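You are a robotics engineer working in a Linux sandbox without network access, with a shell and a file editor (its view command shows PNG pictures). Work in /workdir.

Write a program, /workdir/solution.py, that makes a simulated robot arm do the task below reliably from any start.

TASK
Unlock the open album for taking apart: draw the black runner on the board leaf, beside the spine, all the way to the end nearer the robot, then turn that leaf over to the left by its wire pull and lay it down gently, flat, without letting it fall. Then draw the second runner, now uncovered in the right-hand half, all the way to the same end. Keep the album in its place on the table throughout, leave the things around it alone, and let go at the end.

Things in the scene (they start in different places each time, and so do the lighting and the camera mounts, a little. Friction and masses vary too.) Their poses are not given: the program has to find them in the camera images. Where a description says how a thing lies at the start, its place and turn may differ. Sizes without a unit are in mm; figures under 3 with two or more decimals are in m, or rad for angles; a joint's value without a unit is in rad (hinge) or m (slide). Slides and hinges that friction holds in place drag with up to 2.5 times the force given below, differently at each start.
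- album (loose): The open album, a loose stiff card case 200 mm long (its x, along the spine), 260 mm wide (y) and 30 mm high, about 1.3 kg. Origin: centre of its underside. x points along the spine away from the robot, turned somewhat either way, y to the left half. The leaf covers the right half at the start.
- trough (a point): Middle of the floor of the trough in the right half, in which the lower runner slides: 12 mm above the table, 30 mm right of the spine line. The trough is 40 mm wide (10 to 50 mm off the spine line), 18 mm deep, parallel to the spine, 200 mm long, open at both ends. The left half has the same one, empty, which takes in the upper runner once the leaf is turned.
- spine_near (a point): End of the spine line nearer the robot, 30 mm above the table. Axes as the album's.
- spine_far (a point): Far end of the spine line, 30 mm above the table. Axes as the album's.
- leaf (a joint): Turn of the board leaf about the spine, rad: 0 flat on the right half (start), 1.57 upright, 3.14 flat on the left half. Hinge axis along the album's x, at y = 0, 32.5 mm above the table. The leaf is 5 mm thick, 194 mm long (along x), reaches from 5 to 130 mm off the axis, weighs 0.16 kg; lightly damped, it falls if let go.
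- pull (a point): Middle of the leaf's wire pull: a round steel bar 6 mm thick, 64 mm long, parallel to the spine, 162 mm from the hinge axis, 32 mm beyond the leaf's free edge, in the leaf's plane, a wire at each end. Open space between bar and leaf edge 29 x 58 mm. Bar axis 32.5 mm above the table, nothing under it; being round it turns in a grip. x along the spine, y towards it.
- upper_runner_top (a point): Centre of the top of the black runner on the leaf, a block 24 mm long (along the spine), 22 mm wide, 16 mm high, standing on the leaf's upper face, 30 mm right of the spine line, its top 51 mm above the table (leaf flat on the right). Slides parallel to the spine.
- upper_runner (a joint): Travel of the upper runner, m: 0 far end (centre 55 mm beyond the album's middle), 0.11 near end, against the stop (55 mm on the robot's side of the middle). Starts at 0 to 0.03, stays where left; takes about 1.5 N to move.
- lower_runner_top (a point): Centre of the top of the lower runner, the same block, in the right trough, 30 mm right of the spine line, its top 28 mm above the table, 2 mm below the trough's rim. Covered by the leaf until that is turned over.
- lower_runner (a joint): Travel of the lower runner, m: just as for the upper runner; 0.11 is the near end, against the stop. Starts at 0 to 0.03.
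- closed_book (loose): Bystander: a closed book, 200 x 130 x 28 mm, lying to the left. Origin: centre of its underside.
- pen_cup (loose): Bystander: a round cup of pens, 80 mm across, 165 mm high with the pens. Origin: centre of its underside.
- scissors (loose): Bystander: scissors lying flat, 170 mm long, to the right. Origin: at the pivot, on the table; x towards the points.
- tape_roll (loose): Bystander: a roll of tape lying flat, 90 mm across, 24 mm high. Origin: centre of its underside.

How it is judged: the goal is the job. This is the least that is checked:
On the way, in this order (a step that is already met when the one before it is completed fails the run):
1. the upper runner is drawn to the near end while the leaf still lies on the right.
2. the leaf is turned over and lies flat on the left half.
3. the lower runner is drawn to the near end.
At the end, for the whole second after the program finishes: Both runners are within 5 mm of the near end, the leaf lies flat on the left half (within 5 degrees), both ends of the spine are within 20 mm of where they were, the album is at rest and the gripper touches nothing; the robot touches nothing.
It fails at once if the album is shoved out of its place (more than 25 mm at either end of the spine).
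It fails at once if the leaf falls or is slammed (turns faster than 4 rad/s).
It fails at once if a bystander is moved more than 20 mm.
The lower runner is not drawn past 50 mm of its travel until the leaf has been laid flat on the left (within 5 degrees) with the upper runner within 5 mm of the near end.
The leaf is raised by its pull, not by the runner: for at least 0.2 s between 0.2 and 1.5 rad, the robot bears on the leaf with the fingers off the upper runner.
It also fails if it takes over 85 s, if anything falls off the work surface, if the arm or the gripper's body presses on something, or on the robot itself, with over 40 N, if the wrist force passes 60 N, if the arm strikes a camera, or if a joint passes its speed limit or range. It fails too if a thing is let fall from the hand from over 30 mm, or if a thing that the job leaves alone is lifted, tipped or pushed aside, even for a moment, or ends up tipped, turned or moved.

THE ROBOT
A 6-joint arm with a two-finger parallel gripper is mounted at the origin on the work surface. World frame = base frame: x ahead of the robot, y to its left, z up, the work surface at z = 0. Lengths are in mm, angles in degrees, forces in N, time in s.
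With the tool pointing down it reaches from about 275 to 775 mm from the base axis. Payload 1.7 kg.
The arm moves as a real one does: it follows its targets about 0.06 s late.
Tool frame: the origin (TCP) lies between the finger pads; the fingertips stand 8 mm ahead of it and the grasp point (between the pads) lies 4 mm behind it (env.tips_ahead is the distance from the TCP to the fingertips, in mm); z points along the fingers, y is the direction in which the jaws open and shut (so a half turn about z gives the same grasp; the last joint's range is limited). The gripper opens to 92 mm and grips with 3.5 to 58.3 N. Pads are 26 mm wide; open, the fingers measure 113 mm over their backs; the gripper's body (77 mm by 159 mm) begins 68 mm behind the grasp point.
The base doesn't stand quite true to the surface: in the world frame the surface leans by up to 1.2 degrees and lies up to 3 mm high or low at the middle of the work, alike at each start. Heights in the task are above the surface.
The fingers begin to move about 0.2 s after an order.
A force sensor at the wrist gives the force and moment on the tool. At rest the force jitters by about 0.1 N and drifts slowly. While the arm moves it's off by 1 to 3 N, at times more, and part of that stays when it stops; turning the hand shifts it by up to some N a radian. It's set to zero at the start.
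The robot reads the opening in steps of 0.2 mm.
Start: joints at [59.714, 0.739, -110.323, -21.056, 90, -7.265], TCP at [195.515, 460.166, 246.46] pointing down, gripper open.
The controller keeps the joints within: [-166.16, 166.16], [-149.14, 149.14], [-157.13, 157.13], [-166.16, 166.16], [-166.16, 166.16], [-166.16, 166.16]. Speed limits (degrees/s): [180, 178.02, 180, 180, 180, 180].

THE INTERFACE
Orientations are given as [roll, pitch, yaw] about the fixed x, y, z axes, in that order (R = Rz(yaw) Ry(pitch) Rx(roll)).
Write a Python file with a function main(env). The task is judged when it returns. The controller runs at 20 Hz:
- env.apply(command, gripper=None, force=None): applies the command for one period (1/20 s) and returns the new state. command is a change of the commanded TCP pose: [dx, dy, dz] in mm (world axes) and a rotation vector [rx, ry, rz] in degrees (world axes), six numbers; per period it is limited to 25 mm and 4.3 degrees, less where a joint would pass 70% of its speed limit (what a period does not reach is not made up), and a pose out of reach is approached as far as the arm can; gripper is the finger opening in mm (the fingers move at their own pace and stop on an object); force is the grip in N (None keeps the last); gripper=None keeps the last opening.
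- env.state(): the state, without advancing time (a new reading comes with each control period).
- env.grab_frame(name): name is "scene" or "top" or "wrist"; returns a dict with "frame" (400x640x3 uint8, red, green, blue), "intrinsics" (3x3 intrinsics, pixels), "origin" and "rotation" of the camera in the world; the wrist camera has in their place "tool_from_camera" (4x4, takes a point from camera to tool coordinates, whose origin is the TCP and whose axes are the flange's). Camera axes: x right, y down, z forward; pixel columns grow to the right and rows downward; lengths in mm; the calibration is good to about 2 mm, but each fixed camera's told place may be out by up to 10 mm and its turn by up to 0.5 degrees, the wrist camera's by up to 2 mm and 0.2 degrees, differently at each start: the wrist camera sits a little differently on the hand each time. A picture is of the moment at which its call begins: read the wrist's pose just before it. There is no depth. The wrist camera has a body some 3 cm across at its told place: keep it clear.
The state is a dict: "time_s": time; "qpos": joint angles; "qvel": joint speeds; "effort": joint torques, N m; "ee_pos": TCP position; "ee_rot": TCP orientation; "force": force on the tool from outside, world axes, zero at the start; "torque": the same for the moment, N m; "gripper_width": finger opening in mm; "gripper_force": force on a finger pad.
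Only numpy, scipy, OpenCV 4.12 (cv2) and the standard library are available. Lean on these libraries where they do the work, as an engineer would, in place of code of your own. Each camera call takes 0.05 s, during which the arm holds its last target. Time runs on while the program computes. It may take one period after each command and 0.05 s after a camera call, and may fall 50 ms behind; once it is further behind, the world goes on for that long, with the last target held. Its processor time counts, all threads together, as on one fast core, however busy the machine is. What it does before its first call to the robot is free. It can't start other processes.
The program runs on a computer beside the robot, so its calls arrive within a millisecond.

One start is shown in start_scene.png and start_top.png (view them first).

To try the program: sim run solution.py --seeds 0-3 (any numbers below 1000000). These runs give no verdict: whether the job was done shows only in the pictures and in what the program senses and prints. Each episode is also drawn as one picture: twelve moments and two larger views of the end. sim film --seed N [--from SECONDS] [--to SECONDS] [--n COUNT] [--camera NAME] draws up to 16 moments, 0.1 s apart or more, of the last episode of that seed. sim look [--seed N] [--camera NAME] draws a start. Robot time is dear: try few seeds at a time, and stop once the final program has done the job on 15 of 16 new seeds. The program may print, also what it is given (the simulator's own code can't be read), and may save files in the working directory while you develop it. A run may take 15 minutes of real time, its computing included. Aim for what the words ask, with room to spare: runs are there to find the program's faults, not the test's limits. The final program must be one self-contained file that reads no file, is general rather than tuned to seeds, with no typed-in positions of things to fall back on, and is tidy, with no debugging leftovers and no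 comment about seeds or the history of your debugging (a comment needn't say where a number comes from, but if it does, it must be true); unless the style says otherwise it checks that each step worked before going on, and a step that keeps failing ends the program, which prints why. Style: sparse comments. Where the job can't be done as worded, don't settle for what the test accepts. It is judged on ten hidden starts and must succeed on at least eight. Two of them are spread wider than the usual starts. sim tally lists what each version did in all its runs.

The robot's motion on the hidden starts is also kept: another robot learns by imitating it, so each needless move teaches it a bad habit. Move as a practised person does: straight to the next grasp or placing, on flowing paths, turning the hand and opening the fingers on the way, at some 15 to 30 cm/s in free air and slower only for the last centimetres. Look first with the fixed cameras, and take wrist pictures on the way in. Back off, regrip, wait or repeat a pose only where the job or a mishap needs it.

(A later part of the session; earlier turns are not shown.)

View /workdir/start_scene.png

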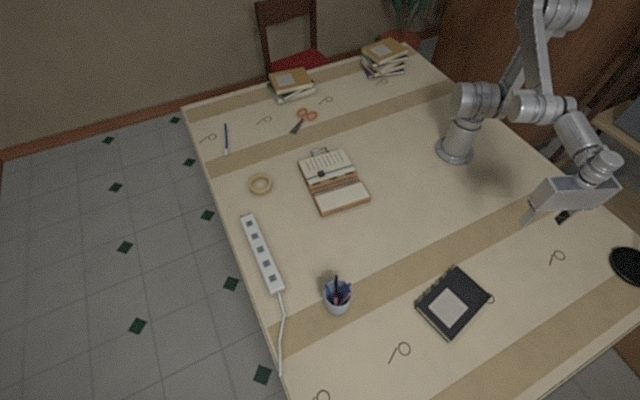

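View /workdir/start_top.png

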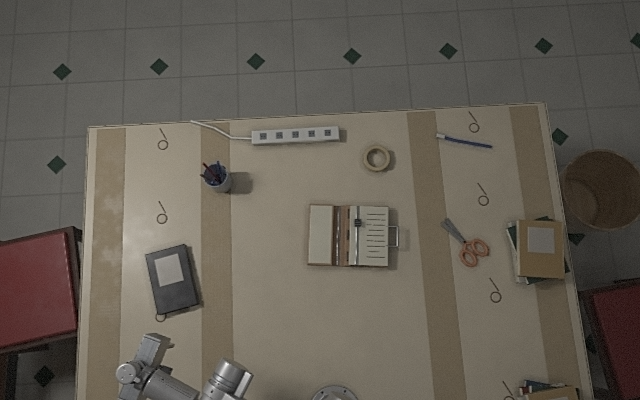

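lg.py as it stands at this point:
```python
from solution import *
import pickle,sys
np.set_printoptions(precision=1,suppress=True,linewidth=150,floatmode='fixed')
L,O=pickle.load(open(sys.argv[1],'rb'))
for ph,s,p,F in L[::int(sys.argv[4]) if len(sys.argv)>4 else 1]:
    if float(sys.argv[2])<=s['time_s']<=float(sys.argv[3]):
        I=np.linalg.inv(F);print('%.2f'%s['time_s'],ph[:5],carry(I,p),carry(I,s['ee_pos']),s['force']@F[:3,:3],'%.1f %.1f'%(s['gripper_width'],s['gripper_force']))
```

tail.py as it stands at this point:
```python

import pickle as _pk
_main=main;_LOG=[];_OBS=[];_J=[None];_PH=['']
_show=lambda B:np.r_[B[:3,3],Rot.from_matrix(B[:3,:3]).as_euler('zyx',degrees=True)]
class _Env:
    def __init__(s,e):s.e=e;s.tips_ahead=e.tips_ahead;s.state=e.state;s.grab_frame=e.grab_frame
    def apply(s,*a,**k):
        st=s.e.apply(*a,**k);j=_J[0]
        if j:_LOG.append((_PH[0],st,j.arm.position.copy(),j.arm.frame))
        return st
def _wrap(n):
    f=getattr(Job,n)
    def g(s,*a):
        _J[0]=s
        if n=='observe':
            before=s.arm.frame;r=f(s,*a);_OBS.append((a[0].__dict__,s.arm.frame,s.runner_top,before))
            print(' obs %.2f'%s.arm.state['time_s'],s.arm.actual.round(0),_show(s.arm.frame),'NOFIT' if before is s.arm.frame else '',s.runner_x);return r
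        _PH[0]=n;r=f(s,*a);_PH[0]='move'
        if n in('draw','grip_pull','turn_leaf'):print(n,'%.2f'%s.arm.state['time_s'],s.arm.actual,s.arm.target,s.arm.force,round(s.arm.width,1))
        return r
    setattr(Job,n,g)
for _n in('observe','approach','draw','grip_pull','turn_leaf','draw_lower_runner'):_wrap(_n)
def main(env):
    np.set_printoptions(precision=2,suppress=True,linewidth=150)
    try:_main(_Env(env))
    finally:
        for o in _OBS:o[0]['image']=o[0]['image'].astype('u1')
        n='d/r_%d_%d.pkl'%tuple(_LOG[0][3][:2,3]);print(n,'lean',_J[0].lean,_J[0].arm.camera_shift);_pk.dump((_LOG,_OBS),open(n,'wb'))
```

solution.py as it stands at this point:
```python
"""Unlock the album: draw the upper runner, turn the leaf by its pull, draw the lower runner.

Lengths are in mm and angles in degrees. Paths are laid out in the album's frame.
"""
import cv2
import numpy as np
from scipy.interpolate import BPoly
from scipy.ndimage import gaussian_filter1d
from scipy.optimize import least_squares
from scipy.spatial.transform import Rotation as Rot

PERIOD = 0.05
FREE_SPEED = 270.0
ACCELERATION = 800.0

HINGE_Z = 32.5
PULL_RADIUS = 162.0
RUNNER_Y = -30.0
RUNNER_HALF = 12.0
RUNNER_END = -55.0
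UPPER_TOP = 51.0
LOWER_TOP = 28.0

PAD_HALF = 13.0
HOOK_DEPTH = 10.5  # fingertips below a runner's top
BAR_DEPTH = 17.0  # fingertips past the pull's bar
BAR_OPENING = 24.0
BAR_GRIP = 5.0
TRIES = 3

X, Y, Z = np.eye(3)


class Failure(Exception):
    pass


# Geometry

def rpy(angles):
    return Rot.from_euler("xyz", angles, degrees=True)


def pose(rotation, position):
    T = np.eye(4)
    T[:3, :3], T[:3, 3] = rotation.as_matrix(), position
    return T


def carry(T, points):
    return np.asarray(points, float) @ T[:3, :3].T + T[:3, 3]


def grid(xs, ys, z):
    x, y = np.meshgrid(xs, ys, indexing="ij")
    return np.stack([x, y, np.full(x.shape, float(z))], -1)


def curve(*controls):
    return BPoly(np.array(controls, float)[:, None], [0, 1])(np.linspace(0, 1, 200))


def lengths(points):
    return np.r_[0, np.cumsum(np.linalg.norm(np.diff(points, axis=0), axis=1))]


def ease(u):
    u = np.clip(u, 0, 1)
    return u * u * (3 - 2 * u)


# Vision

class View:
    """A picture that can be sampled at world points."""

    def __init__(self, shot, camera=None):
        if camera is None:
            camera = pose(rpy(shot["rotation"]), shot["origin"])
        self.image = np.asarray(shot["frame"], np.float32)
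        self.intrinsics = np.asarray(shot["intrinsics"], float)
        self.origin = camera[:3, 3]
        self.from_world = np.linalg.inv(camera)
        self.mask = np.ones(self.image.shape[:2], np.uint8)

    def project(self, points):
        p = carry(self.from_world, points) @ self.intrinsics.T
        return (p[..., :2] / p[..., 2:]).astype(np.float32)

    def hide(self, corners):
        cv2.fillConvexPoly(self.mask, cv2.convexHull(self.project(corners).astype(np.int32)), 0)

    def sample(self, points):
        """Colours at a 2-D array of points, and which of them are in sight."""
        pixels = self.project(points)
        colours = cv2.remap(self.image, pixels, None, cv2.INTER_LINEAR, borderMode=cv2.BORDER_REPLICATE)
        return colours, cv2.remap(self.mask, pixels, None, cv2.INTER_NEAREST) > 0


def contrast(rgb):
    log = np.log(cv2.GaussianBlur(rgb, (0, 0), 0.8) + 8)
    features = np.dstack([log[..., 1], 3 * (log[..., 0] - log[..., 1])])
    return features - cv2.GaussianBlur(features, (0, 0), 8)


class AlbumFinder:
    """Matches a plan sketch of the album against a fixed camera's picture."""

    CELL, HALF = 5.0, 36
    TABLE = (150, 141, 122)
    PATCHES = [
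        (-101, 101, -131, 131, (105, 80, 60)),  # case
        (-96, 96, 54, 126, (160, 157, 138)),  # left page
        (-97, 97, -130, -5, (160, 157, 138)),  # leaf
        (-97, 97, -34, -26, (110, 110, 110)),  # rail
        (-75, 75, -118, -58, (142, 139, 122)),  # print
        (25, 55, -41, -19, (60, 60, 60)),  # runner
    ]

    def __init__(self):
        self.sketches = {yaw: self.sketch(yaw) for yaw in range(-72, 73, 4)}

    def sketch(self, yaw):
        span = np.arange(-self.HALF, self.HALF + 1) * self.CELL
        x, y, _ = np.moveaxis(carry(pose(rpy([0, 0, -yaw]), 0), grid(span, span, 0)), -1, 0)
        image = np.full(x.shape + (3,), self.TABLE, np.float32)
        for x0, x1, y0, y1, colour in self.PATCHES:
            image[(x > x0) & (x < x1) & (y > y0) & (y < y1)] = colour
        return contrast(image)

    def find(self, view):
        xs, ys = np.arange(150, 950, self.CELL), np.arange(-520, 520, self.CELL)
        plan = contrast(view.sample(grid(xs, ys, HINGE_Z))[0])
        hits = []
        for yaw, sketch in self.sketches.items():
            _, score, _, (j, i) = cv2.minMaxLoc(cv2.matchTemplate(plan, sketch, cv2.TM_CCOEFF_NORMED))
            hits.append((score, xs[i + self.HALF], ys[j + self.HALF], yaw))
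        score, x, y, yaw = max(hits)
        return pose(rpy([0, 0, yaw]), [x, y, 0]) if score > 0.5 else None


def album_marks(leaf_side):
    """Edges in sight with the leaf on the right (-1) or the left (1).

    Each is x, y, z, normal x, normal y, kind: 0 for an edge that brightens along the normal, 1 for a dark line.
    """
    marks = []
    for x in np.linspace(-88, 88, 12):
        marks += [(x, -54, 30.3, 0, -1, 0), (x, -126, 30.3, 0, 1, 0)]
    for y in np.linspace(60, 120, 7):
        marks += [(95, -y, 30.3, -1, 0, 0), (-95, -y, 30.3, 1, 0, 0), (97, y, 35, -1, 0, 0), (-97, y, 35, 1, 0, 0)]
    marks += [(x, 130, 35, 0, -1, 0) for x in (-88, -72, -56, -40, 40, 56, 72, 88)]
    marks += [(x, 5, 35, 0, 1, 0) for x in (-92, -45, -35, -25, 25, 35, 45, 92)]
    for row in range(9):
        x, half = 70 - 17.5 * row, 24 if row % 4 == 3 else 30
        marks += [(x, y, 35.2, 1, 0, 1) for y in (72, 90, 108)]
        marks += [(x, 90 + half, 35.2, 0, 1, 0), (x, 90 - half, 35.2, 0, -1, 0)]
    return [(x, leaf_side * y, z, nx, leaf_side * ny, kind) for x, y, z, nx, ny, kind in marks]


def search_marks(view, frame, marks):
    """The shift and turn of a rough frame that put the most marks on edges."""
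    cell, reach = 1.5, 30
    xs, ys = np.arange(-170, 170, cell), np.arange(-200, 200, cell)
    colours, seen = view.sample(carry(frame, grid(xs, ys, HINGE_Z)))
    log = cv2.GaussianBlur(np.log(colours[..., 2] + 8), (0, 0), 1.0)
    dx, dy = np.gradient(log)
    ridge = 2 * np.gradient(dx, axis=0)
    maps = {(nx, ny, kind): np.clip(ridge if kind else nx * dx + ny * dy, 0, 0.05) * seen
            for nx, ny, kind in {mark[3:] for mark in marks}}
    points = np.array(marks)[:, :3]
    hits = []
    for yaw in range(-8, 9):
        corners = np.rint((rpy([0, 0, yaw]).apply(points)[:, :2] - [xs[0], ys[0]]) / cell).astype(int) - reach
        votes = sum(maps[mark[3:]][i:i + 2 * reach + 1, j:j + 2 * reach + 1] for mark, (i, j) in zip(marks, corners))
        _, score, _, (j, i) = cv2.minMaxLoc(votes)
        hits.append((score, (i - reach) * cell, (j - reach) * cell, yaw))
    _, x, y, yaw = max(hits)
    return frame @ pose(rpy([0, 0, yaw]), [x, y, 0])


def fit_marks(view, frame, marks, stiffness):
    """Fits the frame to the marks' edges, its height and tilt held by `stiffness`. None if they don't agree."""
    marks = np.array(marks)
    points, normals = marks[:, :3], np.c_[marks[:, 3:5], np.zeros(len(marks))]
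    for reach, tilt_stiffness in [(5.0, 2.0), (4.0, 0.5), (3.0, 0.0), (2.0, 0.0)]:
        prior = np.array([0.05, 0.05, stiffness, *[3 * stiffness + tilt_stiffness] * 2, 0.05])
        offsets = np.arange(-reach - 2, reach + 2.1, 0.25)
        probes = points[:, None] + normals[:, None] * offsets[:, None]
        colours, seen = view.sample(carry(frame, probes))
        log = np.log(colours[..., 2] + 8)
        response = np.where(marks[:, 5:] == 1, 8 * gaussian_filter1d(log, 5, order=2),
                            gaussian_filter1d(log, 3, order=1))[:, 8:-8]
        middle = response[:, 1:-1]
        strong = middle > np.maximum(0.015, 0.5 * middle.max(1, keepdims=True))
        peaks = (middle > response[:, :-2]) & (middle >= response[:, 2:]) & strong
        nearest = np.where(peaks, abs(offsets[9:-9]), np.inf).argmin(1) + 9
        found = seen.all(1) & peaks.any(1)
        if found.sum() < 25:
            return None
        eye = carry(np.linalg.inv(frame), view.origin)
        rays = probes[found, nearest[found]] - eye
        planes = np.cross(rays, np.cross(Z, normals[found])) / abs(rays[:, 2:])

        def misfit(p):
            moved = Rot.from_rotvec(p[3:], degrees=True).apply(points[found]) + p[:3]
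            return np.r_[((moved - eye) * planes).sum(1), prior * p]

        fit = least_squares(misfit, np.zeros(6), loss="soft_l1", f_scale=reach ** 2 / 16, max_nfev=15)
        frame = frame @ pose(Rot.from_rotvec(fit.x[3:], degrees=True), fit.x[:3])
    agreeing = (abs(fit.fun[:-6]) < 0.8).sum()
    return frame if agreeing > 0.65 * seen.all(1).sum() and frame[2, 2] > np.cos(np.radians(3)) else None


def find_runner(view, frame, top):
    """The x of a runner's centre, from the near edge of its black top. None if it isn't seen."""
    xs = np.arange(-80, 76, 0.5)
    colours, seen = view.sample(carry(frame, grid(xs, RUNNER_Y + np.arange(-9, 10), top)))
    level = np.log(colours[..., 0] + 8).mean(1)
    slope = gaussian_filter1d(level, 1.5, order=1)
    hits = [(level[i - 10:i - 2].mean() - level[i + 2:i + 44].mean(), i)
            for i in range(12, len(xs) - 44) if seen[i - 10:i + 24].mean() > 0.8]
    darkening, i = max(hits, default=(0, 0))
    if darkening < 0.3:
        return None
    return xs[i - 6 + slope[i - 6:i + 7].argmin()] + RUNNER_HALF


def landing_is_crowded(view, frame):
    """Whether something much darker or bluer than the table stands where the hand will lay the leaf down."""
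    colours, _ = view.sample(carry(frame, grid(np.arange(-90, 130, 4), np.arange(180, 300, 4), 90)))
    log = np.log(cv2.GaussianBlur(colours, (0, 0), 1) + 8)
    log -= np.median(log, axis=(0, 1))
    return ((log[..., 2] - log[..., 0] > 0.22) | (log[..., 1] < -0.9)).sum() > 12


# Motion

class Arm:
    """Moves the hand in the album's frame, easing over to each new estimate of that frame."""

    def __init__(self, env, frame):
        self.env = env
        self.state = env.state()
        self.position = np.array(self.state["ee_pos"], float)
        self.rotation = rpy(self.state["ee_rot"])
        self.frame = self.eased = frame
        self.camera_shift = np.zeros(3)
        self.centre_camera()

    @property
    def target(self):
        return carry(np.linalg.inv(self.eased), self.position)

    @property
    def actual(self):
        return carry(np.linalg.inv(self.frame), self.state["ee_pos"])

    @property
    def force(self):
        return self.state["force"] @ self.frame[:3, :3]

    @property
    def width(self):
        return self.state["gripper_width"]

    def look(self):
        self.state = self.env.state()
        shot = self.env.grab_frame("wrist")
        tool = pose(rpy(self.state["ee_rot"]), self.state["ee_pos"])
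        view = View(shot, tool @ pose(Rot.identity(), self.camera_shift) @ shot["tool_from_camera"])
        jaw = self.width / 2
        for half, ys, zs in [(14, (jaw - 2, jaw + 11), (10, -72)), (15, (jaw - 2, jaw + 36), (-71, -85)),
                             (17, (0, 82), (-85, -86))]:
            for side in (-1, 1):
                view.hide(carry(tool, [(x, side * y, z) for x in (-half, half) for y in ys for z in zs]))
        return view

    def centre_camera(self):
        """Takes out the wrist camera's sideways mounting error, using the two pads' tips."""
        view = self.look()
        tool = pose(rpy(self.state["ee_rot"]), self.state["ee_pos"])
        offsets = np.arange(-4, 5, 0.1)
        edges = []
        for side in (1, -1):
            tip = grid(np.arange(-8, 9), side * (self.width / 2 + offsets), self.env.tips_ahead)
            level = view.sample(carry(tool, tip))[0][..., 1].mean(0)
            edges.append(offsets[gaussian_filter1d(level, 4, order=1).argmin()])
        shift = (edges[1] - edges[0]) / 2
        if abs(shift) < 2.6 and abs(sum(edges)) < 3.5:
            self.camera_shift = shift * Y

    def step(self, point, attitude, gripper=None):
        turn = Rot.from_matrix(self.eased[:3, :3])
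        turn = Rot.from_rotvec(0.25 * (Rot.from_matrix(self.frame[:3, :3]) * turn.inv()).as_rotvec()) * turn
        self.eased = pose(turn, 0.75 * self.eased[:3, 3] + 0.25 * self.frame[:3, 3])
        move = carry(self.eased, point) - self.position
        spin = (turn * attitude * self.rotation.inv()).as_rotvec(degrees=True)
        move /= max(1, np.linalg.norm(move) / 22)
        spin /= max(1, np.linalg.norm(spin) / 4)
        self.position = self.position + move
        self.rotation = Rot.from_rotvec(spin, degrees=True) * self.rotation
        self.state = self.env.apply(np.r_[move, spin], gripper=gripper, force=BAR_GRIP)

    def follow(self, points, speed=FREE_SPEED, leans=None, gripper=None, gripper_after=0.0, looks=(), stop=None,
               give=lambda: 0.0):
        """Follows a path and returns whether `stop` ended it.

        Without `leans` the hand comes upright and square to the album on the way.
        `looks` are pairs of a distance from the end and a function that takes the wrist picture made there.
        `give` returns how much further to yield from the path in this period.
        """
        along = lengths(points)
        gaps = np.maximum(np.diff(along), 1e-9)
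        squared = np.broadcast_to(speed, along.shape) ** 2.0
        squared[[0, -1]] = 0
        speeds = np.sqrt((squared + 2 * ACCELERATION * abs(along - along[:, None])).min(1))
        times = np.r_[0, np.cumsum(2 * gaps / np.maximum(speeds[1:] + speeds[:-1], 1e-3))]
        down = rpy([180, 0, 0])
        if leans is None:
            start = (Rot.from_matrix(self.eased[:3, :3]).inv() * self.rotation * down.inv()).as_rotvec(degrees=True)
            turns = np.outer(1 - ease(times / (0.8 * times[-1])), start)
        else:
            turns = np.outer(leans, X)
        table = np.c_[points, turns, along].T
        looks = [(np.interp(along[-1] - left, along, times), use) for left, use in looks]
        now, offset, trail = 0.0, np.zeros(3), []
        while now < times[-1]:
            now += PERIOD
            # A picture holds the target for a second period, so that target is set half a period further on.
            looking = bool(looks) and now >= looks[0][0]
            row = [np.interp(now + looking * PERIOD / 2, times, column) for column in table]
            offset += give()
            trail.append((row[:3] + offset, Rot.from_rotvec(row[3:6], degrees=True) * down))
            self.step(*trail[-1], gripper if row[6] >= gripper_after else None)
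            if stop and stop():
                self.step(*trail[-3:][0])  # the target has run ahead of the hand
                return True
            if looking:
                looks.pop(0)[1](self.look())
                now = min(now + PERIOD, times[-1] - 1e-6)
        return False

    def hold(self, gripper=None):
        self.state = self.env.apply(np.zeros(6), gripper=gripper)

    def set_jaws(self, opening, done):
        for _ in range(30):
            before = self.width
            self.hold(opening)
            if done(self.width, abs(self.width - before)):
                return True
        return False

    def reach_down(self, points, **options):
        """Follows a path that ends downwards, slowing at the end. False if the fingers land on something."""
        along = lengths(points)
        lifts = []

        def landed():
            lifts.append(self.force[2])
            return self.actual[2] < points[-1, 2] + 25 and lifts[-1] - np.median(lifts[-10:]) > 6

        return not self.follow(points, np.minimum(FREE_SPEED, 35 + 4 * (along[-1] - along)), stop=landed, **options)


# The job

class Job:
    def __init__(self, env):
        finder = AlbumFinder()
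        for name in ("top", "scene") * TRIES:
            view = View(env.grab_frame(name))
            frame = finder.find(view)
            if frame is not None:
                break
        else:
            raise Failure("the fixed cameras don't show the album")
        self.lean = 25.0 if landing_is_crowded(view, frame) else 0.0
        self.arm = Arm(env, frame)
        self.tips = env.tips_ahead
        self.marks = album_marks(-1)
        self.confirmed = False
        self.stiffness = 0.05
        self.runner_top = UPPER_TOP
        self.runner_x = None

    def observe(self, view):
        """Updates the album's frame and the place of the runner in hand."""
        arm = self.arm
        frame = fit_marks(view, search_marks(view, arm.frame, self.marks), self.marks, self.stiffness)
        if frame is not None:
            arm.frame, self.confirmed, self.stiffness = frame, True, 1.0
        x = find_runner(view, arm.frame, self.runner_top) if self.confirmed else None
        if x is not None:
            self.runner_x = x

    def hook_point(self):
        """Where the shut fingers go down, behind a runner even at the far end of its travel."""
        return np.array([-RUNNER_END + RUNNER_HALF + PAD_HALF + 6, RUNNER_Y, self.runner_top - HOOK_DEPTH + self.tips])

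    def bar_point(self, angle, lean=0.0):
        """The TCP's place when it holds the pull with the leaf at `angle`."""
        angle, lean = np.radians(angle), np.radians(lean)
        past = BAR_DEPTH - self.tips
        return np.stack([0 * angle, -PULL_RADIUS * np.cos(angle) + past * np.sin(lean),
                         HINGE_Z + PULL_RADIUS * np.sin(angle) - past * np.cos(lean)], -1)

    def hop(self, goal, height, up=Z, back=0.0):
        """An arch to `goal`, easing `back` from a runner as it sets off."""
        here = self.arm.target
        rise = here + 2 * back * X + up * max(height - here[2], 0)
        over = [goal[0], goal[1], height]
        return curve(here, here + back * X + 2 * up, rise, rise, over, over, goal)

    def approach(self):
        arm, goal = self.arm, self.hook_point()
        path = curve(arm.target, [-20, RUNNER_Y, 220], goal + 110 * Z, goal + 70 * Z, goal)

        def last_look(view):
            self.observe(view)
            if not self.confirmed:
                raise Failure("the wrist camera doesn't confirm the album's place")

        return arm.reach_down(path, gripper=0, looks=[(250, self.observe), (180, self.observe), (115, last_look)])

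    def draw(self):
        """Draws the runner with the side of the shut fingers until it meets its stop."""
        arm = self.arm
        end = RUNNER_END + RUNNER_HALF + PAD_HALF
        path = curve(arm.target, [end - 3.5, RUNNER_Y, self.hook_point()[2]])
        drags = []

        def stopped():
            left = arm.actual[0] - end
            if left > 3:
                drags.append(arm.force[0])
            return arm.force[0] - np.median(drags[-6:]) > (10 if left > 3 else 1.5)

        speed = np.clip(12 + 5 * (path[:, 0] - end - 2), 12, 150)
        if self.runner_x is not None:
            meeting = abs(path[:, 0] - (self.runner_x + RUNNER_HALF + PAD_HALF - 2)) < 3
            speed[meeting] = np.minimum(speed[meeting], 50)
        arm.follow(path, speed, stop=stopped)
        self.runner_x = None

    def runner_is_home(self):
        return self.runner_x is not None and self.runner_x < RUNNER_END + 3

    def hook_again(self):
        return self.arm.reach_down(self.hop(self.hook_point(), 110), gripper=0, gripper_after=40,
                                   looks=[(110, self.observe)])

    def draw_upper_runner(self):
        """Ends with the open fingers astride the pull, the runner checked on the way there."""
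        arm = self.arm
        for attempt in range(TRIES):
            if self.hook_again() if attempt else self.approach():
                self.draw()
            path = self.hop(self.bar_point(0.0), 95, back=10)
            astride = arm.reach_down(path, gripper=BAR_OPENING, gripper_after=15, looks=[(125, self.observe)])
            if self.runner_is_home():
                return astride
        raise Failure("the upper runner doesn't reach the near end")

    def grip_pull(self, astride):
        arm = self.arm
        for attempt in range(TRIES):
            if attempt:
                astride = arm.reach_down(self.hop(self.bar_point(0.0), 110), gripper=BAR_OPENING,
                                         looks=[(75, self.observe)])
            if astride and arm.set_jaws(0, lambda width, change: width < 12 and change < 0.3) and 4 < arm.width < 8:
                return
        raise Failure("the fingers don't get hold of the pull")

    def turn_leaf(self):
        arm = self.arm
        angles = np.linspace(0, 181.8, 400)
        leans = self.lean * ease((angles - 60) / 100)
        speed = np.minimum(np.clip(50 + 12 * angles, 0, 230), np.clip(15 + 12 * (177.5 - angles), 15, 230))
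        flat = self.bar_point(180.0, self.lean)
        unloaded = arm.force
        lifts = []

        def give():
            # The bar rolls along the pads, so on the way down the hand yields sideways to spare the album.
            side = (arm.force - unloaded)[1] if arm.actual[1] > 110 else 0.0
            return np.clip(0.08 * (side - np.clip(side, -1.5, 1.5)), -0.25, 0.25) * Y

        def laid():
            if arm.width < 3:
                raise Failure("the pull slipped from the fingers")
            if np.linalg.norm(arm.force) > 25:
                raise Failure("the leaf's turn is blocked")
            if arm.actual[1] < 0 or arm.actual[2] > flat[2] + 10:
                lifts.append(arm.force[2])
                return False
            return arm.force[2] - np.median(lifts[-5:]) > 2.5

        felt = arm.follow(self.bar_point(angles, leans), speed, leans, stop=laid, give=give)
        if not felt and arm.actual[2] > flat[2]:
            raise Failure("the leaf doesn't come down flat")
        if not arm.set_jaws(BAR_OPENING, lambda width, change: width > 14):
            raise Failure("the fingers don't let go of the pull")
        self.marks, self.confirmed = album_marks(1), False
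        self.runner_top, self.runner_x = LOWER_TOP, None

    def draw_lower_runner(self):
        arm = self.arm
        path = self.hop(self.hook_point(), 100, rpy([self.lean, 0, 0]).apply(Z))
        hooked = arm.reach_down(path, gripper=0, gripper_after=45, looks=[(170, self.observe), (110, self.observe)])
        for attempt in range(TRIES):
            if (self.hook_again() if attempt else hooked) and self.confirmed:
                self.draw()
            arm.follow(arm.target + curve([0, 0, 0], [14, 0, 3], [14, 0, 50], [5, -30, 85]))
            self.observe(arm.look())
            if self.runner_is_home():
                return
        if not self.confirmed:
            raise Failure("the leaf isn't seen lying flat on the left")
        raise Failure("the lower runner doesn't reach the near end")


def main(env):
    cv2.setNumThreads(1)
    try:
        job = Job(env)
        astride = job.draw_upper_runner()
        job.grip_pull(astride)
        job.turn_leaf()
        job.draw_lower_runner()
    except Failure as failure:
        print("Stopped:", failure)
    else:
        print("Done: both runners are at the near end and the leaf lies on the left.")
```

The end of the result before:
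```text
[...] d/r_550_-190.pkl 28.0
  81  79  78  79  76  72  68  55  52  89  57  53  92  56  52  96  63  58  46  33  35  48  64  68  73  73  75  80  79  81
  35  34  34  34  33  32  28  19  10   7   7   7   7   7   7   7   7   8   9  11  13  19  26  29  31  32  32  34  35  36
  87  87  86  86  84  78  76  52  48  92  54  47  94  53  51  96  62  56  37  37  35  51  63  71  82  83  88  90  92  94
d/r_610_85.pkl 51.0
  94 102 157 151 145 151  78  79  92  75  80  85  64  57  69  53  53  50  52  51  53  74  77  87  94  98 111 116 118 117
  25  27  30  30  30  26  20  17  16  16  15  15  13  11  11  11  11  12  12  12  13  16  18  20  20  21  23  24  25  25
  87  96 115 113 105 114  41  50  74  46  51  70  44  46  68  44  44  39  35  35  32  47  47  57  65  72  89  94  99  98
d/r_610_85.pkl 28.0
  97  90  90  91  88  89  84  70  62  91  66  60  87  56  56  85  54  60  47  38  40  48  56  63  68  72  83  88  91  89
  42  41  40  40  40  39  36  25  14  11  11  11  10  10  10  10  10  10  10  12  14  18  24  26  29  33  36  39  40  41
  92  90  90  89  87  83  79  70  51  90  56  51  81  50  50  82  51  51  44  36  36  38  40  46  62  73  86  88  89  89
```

```bash
cd /workdir; python3 - <<'E'
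s=open('solution.py').read()
def between(a,b,new):
    global s
    i=s.index(a);j=s.index(b,i);s=s[:i]+new+s[j:]
def rep(a,b):
    global s
    assert s.count(a)==1,a
    s=s.replace(a,b)
rep("ACCELERATION = 800.0","PICTURE_SPEED = 30.0\nACCELERATION = 800.0")
between("def find_runner","def landing_is",'''def find_runner(view, frame, top):
    """The x of a runner's centre, from the near edge of its colourless top. None if it isn't seen."""
    xs = np.arange(-80, 76, 0.5)
    colours, seen = view.sample(carry(frame, grid(xs, RUNNER_Y + np.array([-8, -7, -6, 6, 7, 8]), top)))
    warmth = np.maximum((colours[..., 0] - colours[..., 2]).mean(1), 0) + 4
    hits = [(warmth[i - 10:i - 2].mean() / warmth[i + 2:i + 44].mean(), i)
            for i in range(12, len(xs) - 44) if seen[i - 10:i + 44].mean() > 0.9]
    drop, i = max(hits, default=(0, 0))
    if drop < 1.35:
        return None
    return xs[i - 6 + gaussian_filter1d(warmth, 1.5, order=1)[i - 6:i + 7].argmin()] + RUNNER_HALF


''')
between("    def follow","    def hold",'''    def follow(self, points, speed=FREE_SPEED, leans=None, gripper=None, gripper_after=0.0,
               picture_at=0.0, on_picture=None, stop=None, give=None):
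        """Follows a path. False if it was cut short by `stop` or by `on_picture` returning False.

        Without `leans` the hand comes upright and square to the album on the way.
        `on_picture` gets a wrist picture made `picture_at` before the end.
        `give` returns how much further to yield from the path in each period.
        """
        along = lengths(points)
        squared = np.broadcast_to(speed, along.shape) ** 2.0
        squared[[0, -1]] = 0
        speeds = np.sqrt((squared + 2 * ACCELERATION * abs(along - along[:, None])).min(1))
        times = np.r_[0, np.cumsum(2 * np.diff(along) / np.maximum(speeds[1:] + speeds[:-1], 1e-3))]
        picture_time = np.interp(along[-1] - picture_at, along, times)
        down = rpy([180, 0, 0])
        if leans is None:
            start = Rot.from_matrix(self.eased[:3, :3]).inv() * self.rotation * down.inv()
            turns = np.outer(1 - ease(times / (0.92 * picture_time)), start.as_rotvec(degrees=True))
        else:
            turns = np.outer(leans, X)
        table = np.c_[points, turns, along].T
        now, offset, trail = 0.0, np.zeros(3), []
        while now < times[-1]:
            now += PERIOD
            # A picture holds the target for a second period, so that target is set half a period further on.
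            looking = on_picture is not None and now >= picture_time
            row = [np.interp(now + looking * PERIOD / 2, times, column) for column in table]
            if give:
                offset += give()
            trail.append((row[:3] + offset, Rot.from_rotvec(row[3:6], degrees=True) * down))
            self.step(*trail[-1], gripper if row[6] >= gripper_after else None)
            if stop and stop():
                self.step(*trail[-3:][0])  # the target has run ahead of the hand
                return False
            if looking:
                if on_picture(self.look()) is False:
                    return False
                now, on_picture = now + PERIOD, None
        return True

''')
between("    def reach_down","# The job",'''    def reach_down(self, points, sharp=False, **options):
        """Follows a path that ends downwards, slowing at the end and, if it is to be `sharp`, for the picture."""
        left = lengths(points[::-1])[::-1]
        speed = np.minimum(FREE_SPEED, 35 + 4 * left)
        if sharp:
            speed[abs(left - options["picture_at"] - 2) < 2.5] = PICTURE_SPEED
        lifts = []

        def landed():
            lifts.append(self.force[2])
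            return self.actual[2] < points[-1, 2] + 25 and lifts[-1] - np.median(lifts[-10:]) > 6

        return self.follow(points, speed, stop=landed, **options)


''')
rep("(np.linspace(0, 1, 200))","(np.linspace(0, 1, 400))")
between("    def observe","    def hook_point",'''    def locate(self, view):
        """Updates the album's frame, and returns whether it is seen with the leaf flat on the expected side."""
        frame = fit_marks(view, search_marks(view, self.arm.frame, self.marks), self.marks, self.stiffness)
        if frame is None:
            return False
        self.arm.frame, self.stiffness = frame, 3.0
        return True

    def check_runner(self, view):
        x = find_runner(view, self.arm.frame, self.runner_top)
        self.runner_home = x is not None and x < RUNNER_END + 3.5

    def survey(self):
        """Lifts the hand clear to look at the album and the runner."""
        arm = self.arm
        here = arm.target
        arm.follow(curve(here, here + [14, 0, 3], [here[0] + 14, here[1], 100], [-25, -60, 115]))
        for _ in range(TRIES):
            arm.hold()
            arm.hold()
            view = arm.look()
            if self.locate(view):
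                return self.check_runner(view)
        raise Failure("the wrist camera doesn't show the album with its leaf flat on the expected side")

''')
rep("        self.confirmed = False\n","")
rep("        self.runner_top = UPPER_TOP\n        self.runner_x = None","        self.runner_top = UPPER_TOP\n        self.runner_home = False")
between("    def approach","    def turn_leaf",'''    def draw(self):
        """Draws the runner with the side of the shut fingers until it meets its stop."""
        arm = self.arm
        end = RUNNER_END + RUNNER_HALF + PAD_HALF
        path = curve(arm.target, [end - 3.5, RUNNER_Y, self.hook_point()[2]])
        drags = []

        def stopped():
            left = arm.actual[0] - end
            if left > 3:
                drags.append(arm.force[0])
            return arm.force[0] - np.median(drags[-6:]) > (10 if left > 3 else 1.5)

        speed = np.interp(path[:, 0] - end, [2, 28, 70, 110], [12, 150, 150, 60])
        arm.follow(path, speed, stop=stopped)

    def finish_runner(self, name):
        """Checks the runner from above and draws it again while it is short of the end."""
        for attempt in range(TRIES):
            if attempt and self.arm.reach_down(self.hop(self.hook_point(), 110), gripper=0):
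                self.draw()
            self.survey()
            if self.runner_home:
                return
        raise Failure(f"the {name} runner doesn't reach the near end")

    def draw_upper_runner(self):
        """Draws it and goes on to the pull, checking it on the way. Returns whether the fingers got there."""
        arm, hook = self.arm, self.hook_point()
        path = curve(arm.target, [-20, RUNNER_Y, 220], hook + 110 * Z, hook + 70 * Z, hook)
        if not arm.reach_down(path, sharp=True, gripper=0, picture_at=115, on_picture=self.locate):
            return False
        self.draw()
        self.locate(arm.look())
        return arm.reach_down(self.hop(self.bar_point(0.0), 95, back=10), gripper=BAR_OPENING, gripper_after=15,
                              picture_at=120, on_picture=self.check_runner)

    def grip_pull(self, astride):
        arm = self.arm
        for _ in range(TRIES):
            if not (astride and self.runner_home):
                self.finish_runner("upper")
                astride = arm.reach_down(self.hop(self.bar_point(0.0), 110), gripper=BAR_OPENING)
            if astride and arm.set_jaws(0, lambda width, change: width < 12 and change < 0.3) and 4 < arm.width < 8:
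                return
            self.release()
            astride = False
        raise Failure("the fingers don't get hold of the pull")

    def release(self):
        if not self.arm.set_jaws(BAR_OPENING, lambda width, change: width > 14):
            raise Failure("the fingers don't open")

''')
between("        felt = arm.follow","def main",'''        unfelt = arm.follow(self.bar_point(angles, leans), speed, leans, stop=laid, give=give)
        if unfelt and arm.actual[2] > flat[2]:
            raise Failure("the leaf doesn't come down flat")
        self.release()
        self.marks, self.runner_top = album_marks(1), LOWER_TOP

    def draw_lower_runner(self):
        path = self.hop(self.hook_point(), 115, rpy([self.lean, 0, 0]).apply(Z))
        if self.arm.reach_down(path, sharp=True, gripper=0, gripper_after=45, picture_at=85, on_picture=self.locate):
            self.draw()
        self.finish_runner("lower")


''')
open('solution.py','w').write(s)
t=open('tail.py').read()
t=t.replace("n=='observe'","n=='locate'").replace(",s.runner_x)",")").replace("('observe','approach',","('locate','draw_upper_runner',")
t=t.replace("def main(env)","""_fr=find_runner
def find_runner(*a):
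    r=_fr(*a);print('  runner',r);return r
def main(env)""")
open('tail.py','w').write(t)
E
rm d/r_*; cat solution.py tail.py > dev.py; sim run dev.py --seeds 112,114,131,135
```

```text
seed 112: ran (16.5 s, 0.05 s of it while the program computed)
  peaks (forces smoothed over 0.04 s; joint_speed as a share of its limit): {'wrist_N': 10.16, 'joint_speed': 0.33}
  printed:
     obs 2.80 [ 37. -11. 148.] [528.4   28.13   2.92 -41.65  -0.69   0.89] 
    draw 5.40 [-31.71 -29.75  49.14] [-31.  -30.   48.5] [ 3.21 -0.37 -1.87] 0.5
     obs 5.40 [-31. -29.  49.] [527.24  28.54   3.02 -41.76  -0.69   0.9 ] 
      runner -53.5
    grip_pull 7.15 [   0.02 -161.74   24.35] [  -0.  -162.    23.5] [ 0.28 -1.23 -0.39] 5.8
    turn_leaf 10.55 [  0.19 161.47  29.53] [  0.   160.    28.48] [ 0.33 -0.01  0.44] 19.5
     obs 11.85 [ 71.   2. 101.] [528.28  26.43   2.7  -41.69  -0.69   1.  ] 
    draw 14.30 [-31.73 -29.7   26.15] [-31.  -30.   25.5] [ 3.96  0.29 -1.12] 0.5
     obs 15.15 [-24. -58. 118.] [527.54  27.21   2.5  -41.84  -0.78   0.99] 
      runner -54.5
    Done: both runners are at the near end and the leaf lies on the left.
    d/r_530_40.pkl lean 0.0 [-0.   -1.25 -0.  ]
seed 114: ran (17.0 s, 0.05 s of it while the program computed)
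  peaks (forces smoothed over 0.04 s; joint_speed as a share of its limit): {'wrist_N': 7.65, 'joint_speed': 0.25}
  printed:
     obs 3.55 [ 40. -28. 150.] [ 561.87 -176.27   -1.2   -23.69   -0.85    0.91] 
    draw 6.00 [-30.44 -29.43  49.11] [-29.8 -30.   48.5] [ 3.74 -0.54 -2.77] 0.5
     obs 6.00 [-30. -29.  49.] [ 560.91 -176.48   -1.24  -23.77   -0.87    0.98] 
      runner -53.5
    grip_pull 7.75 [   0.03 -162.19   24.22] [   0.  -162.    23.5] [-2.   -2.75 -0.11] 5.8
    turn_leaf 11.10 [  0.54 162.31  29.37] [ -0.   162.06  29.23] [-1.05 -1.59 -0.12] 19.5
     obs 12.40 [72.  1. 99.] [ 560.98 -175.77   -1.81  -24.38   -0.86    0.99] 
    draw 14.80 [-31.05 -29.55  26.12] [-30.4 -30.   25.5] [ 3.13 -0.6  -2.95] 0.5
     obs 15.65 [-23. -60. 116.] [ 559.72 -175.84   -1.66  -24.49   -0.91    1.03] 
      runner -54.0
    Done: both runners are at the near end and the leaf lies on the left.
    d/r_550_-190.pkl lean 0.0 [0.  0.1 0. ]
seed 131: ran (16.55 s, 0.05 s of it while the program computed)
  peaks (forces smoothed over 0.04 s; joint_speed as a share of its limit): {'wrist_N': 9.67, 'joint_speed': 0.28}
  printed:
     obs 2.90 [ 39. -24. 148.] [616.48  87.15   3.51 -23.86  -0.67   0.97] 
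    draw 5.50 [-32.42 -29.78  49.02] [-31.6 -30.   48.5] [ 1.03 -0.04 -1.96] 0.5
     obs 5.50 [-31. -29.  49.] [615.37  87.29   3.71 -23.93  -0.74   1.01] 
      runner -54.0
    grip_pull 7.25 [  -0.07 -161.8    24.12] [   0.  -162.    23.5] [-2.43 -0.48  0.22] 5.8
    turn_leaf 10.65 [  0.   164.26  30.28] [  0.   162.99  29.51] [-1.82  0.05 -0.35] 19.5
     obs 11.90 [69. -1. 98.] [616.69  86.89   3.47 -24.08  -0.75   0.95] 
    draw 14.35 [-31.77 -29.88  26.04] [-31.  -30.   25.5] [ 1.36 -0.55 -1.9 ] 0.5
     obs 15.20 [-25. -58. 117.] [616.25  87.27   3.86 -24.11  -0.78   0.98] 
      runner -54.0
    Done: both runners are at the near end and the leaf lies on the left.
    d/r_610_85.pkl lean 25.0 [0.  0.8 0. ]
seed 135: ran (16.6 s)
  peaks (forces smoothed over 0.04 s; joint_speed as a share of its limit): {'wrist_N': 9.09, 'joint_speed': 0.31}
  printed:
     obs 2.70 [ 51.  -6. 151.] [585.87  82.61   2.25  34.74  -0.64   1.13] 
    draw 5.30 [-31.46 -29.75  49.04] [-31.  -30.   48.5] [ 3.65  1.07 -2.  ] 0.5
     obs 5.30 [-30. -29.  49.] [584.98  80.96   2.25  34.52  -0.63   1.13] 
      runner -53.5
    grip_pull 7.05 [   0.01 -162.49   24.52] [   0.  -162.    23.5] [ 1.07  0.75 -0.68] 5.8
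    turn_leaf 10.75 [ -0.39 163.74  22.99] [  0.   163.86  23.98] [ 0.6   0.47 -0.54] 19.5
     obs 12.05 [73.  0. 99.] [584.39  82.73   1.77  34.66  -0.63   1.1 ] 
    draw 14.40 [-30.25 -29.69  25.96] [-29.8 -30.   25.5] [ 3.48 -0.03 -2.24] 0.5
     obs 15.25 [-24. -60. 117.] [584.33  82.23   1.85  34.6   -0.59   1.16] 
      runner -54.0
    Done: both runners are at the near end and the leaf lies on the left.
    d/r_580_75.pkl lean 0.0 [0.  0.8 0. ]
seed 112 drawn, picture: /workdir/pics/film_20_112.png
seed 114 drawn, picture: /workdir/pics/film_20_114.png
seed 131 drawn, picture: /workdir/pics/film_20_131.png
seed 135 drawn, picture: /workdir/pics/film_20_135.png
4 run
```

```bash
cd /workdir; python3 lg.py d/r_580_75.pkl 7 10.8 3; python3 lg.py d/r_530_40.pkl 9.6 10.6; sim film --seed 131 --from 7 --to 11.4 --n 12 --camera scene;  sim film --seed 131 --from 9.6 --to 11.2 --n 9 --camera wrist; ls -t pics | head -2 | { read a; read b; cp pics/$a b.png; cp pics/$b a.png; }
```

View /workdir/a.png

View /workdir/b.png

```text
7.05 grip_ [   0.0 -162.0   23.5] [   0.0 -162.5   24.5] [ 1.1  0.8 -0.7] 5.8 5.0
7.20 turn_ [   0.0 -161.8   31.0] [  -0.2 -162.4   25.1] [ 2.3 -2.1 -2.0] 5.8 5.0
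7.35 turn_ [   0.0 -160.1   48.0] [  -0.3 -161.7   38.4] [-0.8  0.4 -2.0] 5.8 5.0
7.50 turn_ [   0.0 -152.7   77.7] [  -0.2 -157.4   64.2] [-0.6 -0.6 -2.2] 5.8 5.0
7.65 turn_ [   0.0 -137.8  108.7] [   0.1 -145.3   97.6] [-1.4  0.5 -1.7] 5.8 5.0
7.80 turn_ [   0.0 -116.6  135.9] [   0.3 -126.6  127.3] [-1.0  0.0 -1.6] 5.8 5.0
7.95 turn_ [  0.0 -90.2 158.0] [   0.3 -102.6  152.0] [-1.4 -0.8  0.0] 5.8 5.0
8.10 turn_ [  0.0 -59.8 174.1] [  0.5 -74.0 171.3] [-2.5 -1.7  1.0] 5.8 5.0
8.25 turn_ [  0.0 -26.6 183.3] [  0.7 -41.6 183.7] [-3.1 -1.3  0.6] 5.8 5.0
8.40 turn_ [  0.0   7.8 185.3] [  0.5  -6.8 188.4] [-2.6 -1.1  2.5] 5.8 5.0
8.55 turn_ [  0.0  41.8 180.0] [  0.3  27.9 185.5] [-2.7 -0.2  2.5] 5.8 5.0
8.70 turn_ [  0.0  73.9 167.6] [  0.3  61.3 175.5] [-2.7 -0.1  0.3] 5.8 5.0
8.85 turn_ [  0.0 102.7 148.8] [  0.2  91.4 160.3] [ 0.2 -3.5 -3.4] 5.8 5.0
9.00 turn_ [  0.0 126.9 124.2] [  1.1 117.5 139.9] [-2.2 -0.1 -0.4] 5.8 5.0
9.15 turn_ [  0.0 145.3  95.1] [  1.6 138.7 112.6] [-2.5  2.8  1.2] 5.8 5.0
9.30 turn_ [  0.0 156.7  65.5] [  1.8 153.7  81.4] [0.2 4.5 0.0] 5.8 5.0
9.45 turn_ [  0.0 160.9  47.5] [  1.7 160.6  56.6] [ 1.9  3.9 -0.2] 5.8 5.0
9.60 turn_ [  0.0 162.5  37.9] [  1.6 162.6  44.1] [ 1.8  4.3 -0.8] 5.8 5.0
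9.75 turn_ [  0.0 163.3  32.8] [  1.4 163.3  36.7] [ 2.9  3.1 -0.1] 5.8 5.0
9.90 turn_ [  0.0 163.7  30.0] [  0.9 163.4  32.5] [ 2.9  2.6 -0.7] 5.8 5.0
10.05 turn_ [  0.0 163.8  27.7] [  0.7 163.5  29.9] [ 2.7  1.2 -0.8] 5.8 5.0
10.20 turn_ [  0.0 163.8  25.5] [  0.3 163.5  27.2] [ 2.9  0.4 -0.6] 5.8 5.0
10.35 turn_ [  0.0 163.9  23.2] [ -0.1 163.6  24.5] [ 3.0 -0.8 -0.8] 5.8 5.0
10.50 turn_ [  0.0 163.9  24.0] [  0.0 163.6  23.4] [-2.2 -0.1  8.0] 5.8 5.0
10.65 turn_ [  0.0 163.9  24.0] [  0.0 163.6  23.4] [-2.0 -0.1  8.0] 5.8 5.0
10.80 draw_ [  0.0 163.9  25.0] [ -0.6 163.8  22.8] [ 0.5  0.0 -0.7] 22.4 0.0
9.60 turn_ [  0.0 160.2  43.6] [  2.5 156.9  48.5] [ 0.8 -4.0 -2.0] 5.8 5.0
9.65 turn_ [  0.0 160.5  40.5] [  2.4 157.4  44.6] [ 1.4 -5.2 -0.6] 5.8 5.0
9.70 turn_ [  0.0 160.5  37.9] [  2.1 158.1  41.6] [ 1.4 -5.5 -0.7] 5.8 5.0
9.75 turn_ [  0.0 160.5  35.8] [  1.8 158.8  39.3] [ 1.2 -4.6 -0.3] 5.8 5.0
9.80 turn_ [  0.0 160.4  34.2] [  1.5 159.4  37.4] [ 1.2 -4.7 -0.5] 5.8 5.0
9.85 turn_ [  0.0 160.4  32.8] [  1.3 159.7  35.8] [ 1.5 -4.8 -0.7] 5.8 5.0
9.90 turn_ [  0.0 160.3  31.7] [  1.0 160.0  34.4] [ 1.8 -4.3 -0.6] 5.8 5.0
9.95 turn_ [  0.0 160.2  30.8] [  0.8 160.2  33.3] [ 1.8 -4.0 -0.6] 5.8 5.0
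10.00 turn_ [  0.0 160.1  30.0] [  0.7 160.3  32.3] [ 1.9 -3.9 -0.5] 5.8 5.0
10.05 turn_ [  0.0 160.0  29.2] [  0.6 160.3  31.5] [ 1.8 -3.5 -0.4] 5.8 5.0
10.10 turn_ [  0.0 160.0  28.5] [  0.5 160.4  30.7] [ 1.8 -3.2 -0.1] 5.8 5.0
10.15 turn_ [  0.0 160.0  27.7] [  0.4 160.4  29.9] [ 2.4 -3.2 -0.3] 5.8 5.0
10.20 turn_ [  0.0 160.0  27.0] [  0.6 160.6  29.5] [-0.5 -8.5  8.9] 5.8 5.0
10.25 turn_ [  0.0 160.0  28.5] [  0.8 161.0  29.5] [-0.9 -6.9  7.4] 5.8 5.0
10.30 turn_ [  0.0 160.0  28.5] [  0.9 161.0  29.6] [-0.8 -6.4  6.1] 5.8 5.0
10.35 turn_ [  0.0 160.0  28.5] [  0.9 161.0  29.6] [-0.9 -6.3  5.9] 5.8 5.0
10.40 turn_ [  0.0 160.0  28.5] [  0.9 161.0  29.6] [-0.7 -6.2  6.0] 5.8 5.0
10.45 turn_ [  0.0 160.0  28.5] [  0.9 161.0  29.6] [-0.7 -6.2  5.9] 5.8 5.0
10.50 turn_ [  0.0 160.0  28.5] [  0.5 161.3  29.5] [ 0.5 -0.3  0.3] 11.6 0.0
10.55 turn_ [  0.0 160.0  28.5] [  0.2 161.5  29.5] [ 0.3 -0.0  0.4] 19.5 0.0
10.60 draw_ [  0.0 160.0  29.5] [ -0.1 161.5  29.4] [ 0.3 -0.2  0.2] 22.4 0.0
picture: /workdir/pics/part_0_131.png
picture: /workdir/pics/part_1_131.png
```

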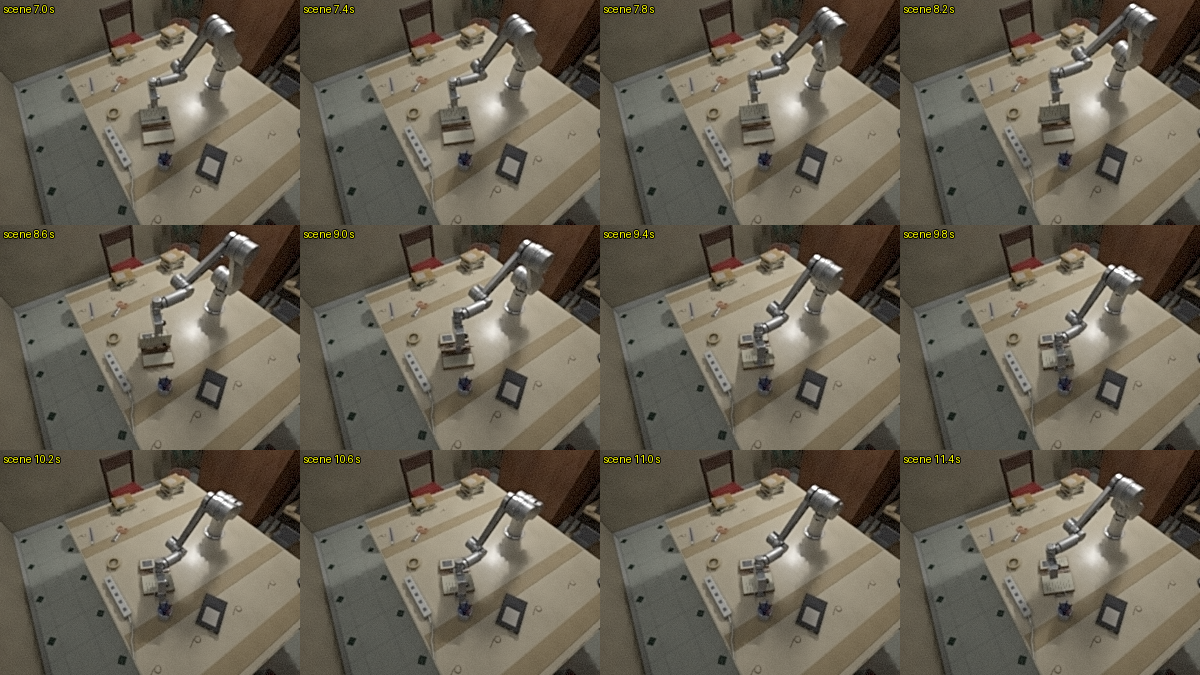

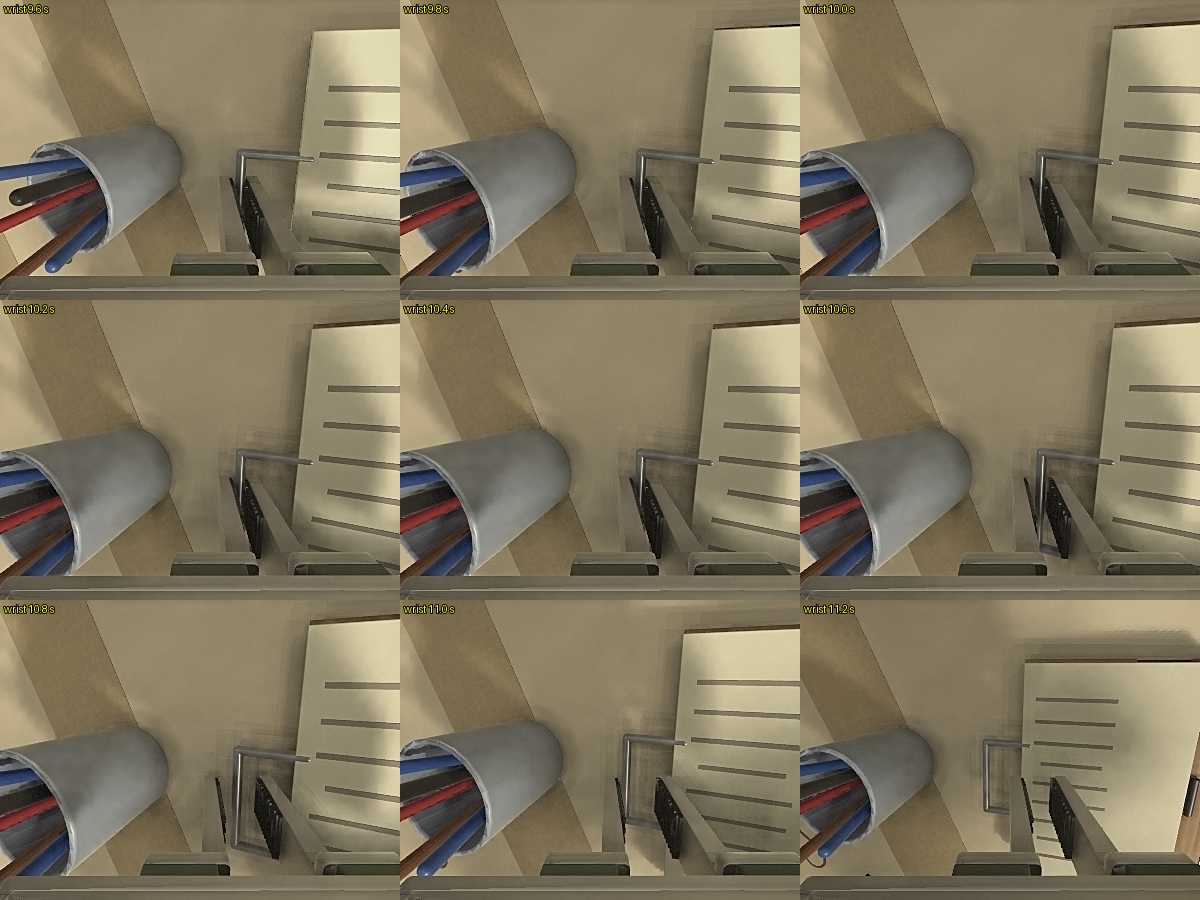

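```bash
cd /workdir; sed -i 's/np.median(lifts\[-5:\]) > 2.5/np.median(lifts[-5:]) > 3.5/; s/181.8/182.2/' solution.py
cat solution.py tail.py > inj.py; cat >> inj.py <<'E'
_fm=fit_marks;_n=[0,0]
def fit_marks(*a):
    _n[0]+=1
    if a[2]==album_marks(1):_n[1]+=1
    return None if _n[0]==1 or _n[1]==1 else _fm(*a)
E
sim run inj.py --seeds 138
cat solution.py > p2.py; cat >> p2.py <<'E'
def main(env):
    a=Arm(env,np.eye(4))
    for p in [(720,0,150),(750,0,130),(770,0,120),(790,0,110),(790,0,50),(680,0,50)]:
        a.follow(curve(a.target,p))
        for i in range(4):a.hold()
        print(p,a.actual.round(1),a.state['qpos'].round())
E
sim run p2.py --seeds 117
```

```text
seed 138: ran (19.6 s)
  peaks (forces smoothed over 0.04 s; joint_speed as a share of its limit): {'wrist_N': 8.53, 'joint_speed': 0.31}
  printed:
     obs 2.55 [ 52. -10. 153.] [550. 115.   0.  20.   0.  -0.] NOFIT
     obs 3.50 [-24. -64. 112.] [551.88 121.34   4.63  18.39  -0.79   1.21] 
      runner 29.5
    draw 6.45 [-32.78 -29.85  49.17] [-33.5 -30.   48.5] [ 4.22  0.26 -1.5 ] 0.5
     obs 7.20 [-23. -60. 116.] [550.46 120.3    4.62  18.25  -0.8    1.2 ] 
      runner -54.0
    grip_pull 8.80 [  -0.18 -162.37   23.73] [   0.  -162.    23.5] [-2.53 -2.68  0.6 ] 5.8
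    turn_leaf 12.15 [  0.45 162.75  29.19] [ -0.   162.72  29.24] [-0.39 -1.01  0.2 ] 19.5
     obs 13.45 [73.  2. 98.] [550.46 120.3    4.62  18.25  -0.8    1.2 ] NOFIT
     obs 14.45 [-26. -61. 115.] [551.55 121.6    4.46  18.23  -0.79   1.26] 
      runner 37.5
    draw 17.40 [-32.2  -29.81  26.08] [-31.6 -30.   25.5] [ 3.77 -0.65 -0.84] 0.5
     obs 18.25 [-24. -60. 116.] [550.85 121.24   4.37  18.15  -0.79   1.27] 
      runner -54.0
    Done: both runners are at the near end and the leaf lies on the left.
    d/r_550_115.pkl lean 0.0 [0.   2.45 0.  ]
seed 138 drawn, picture: /workdir/pics/film_21_138.png
1 run
seed 117: ran (7.95 s)
  peaks (forces smoothed over 0.04 s; joint_speed as a share of its limit): {'wrist_N': 1.28, 'joint_speed': 0.53}
  printed:
    (720, 0, 150) [ 7.200e+02 -2.000e-01  1.516e+02] [ -5.  46. -66. -21.  90.  -5.]
    (750, 0, 130) [750.1  -1.4 129.2] [ -5.  53. -56. -19.  90.  -5.]
    (770, 0, 120) [769.9   0.  120. ] [ -5.  58. -49. -17.  90.  -5.]
    (790, 0, 110) [7.896e+02 2.000e-01 1.090e+02] [ -5.  64. -40. -14.  90.  -5.]
    (790, 0, 50) [7.892e+02 3.000e-01 4.870e+01] [ -5.  69. -42. -20.  90.  -5.]
    (680, 0, 50) [680.1   2.3  51. ] [ -5.  49. -81. -40.  90.  -5.]
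seed 117 drawn, picture: /workdir/pics/film_22_117.png
1 run
```

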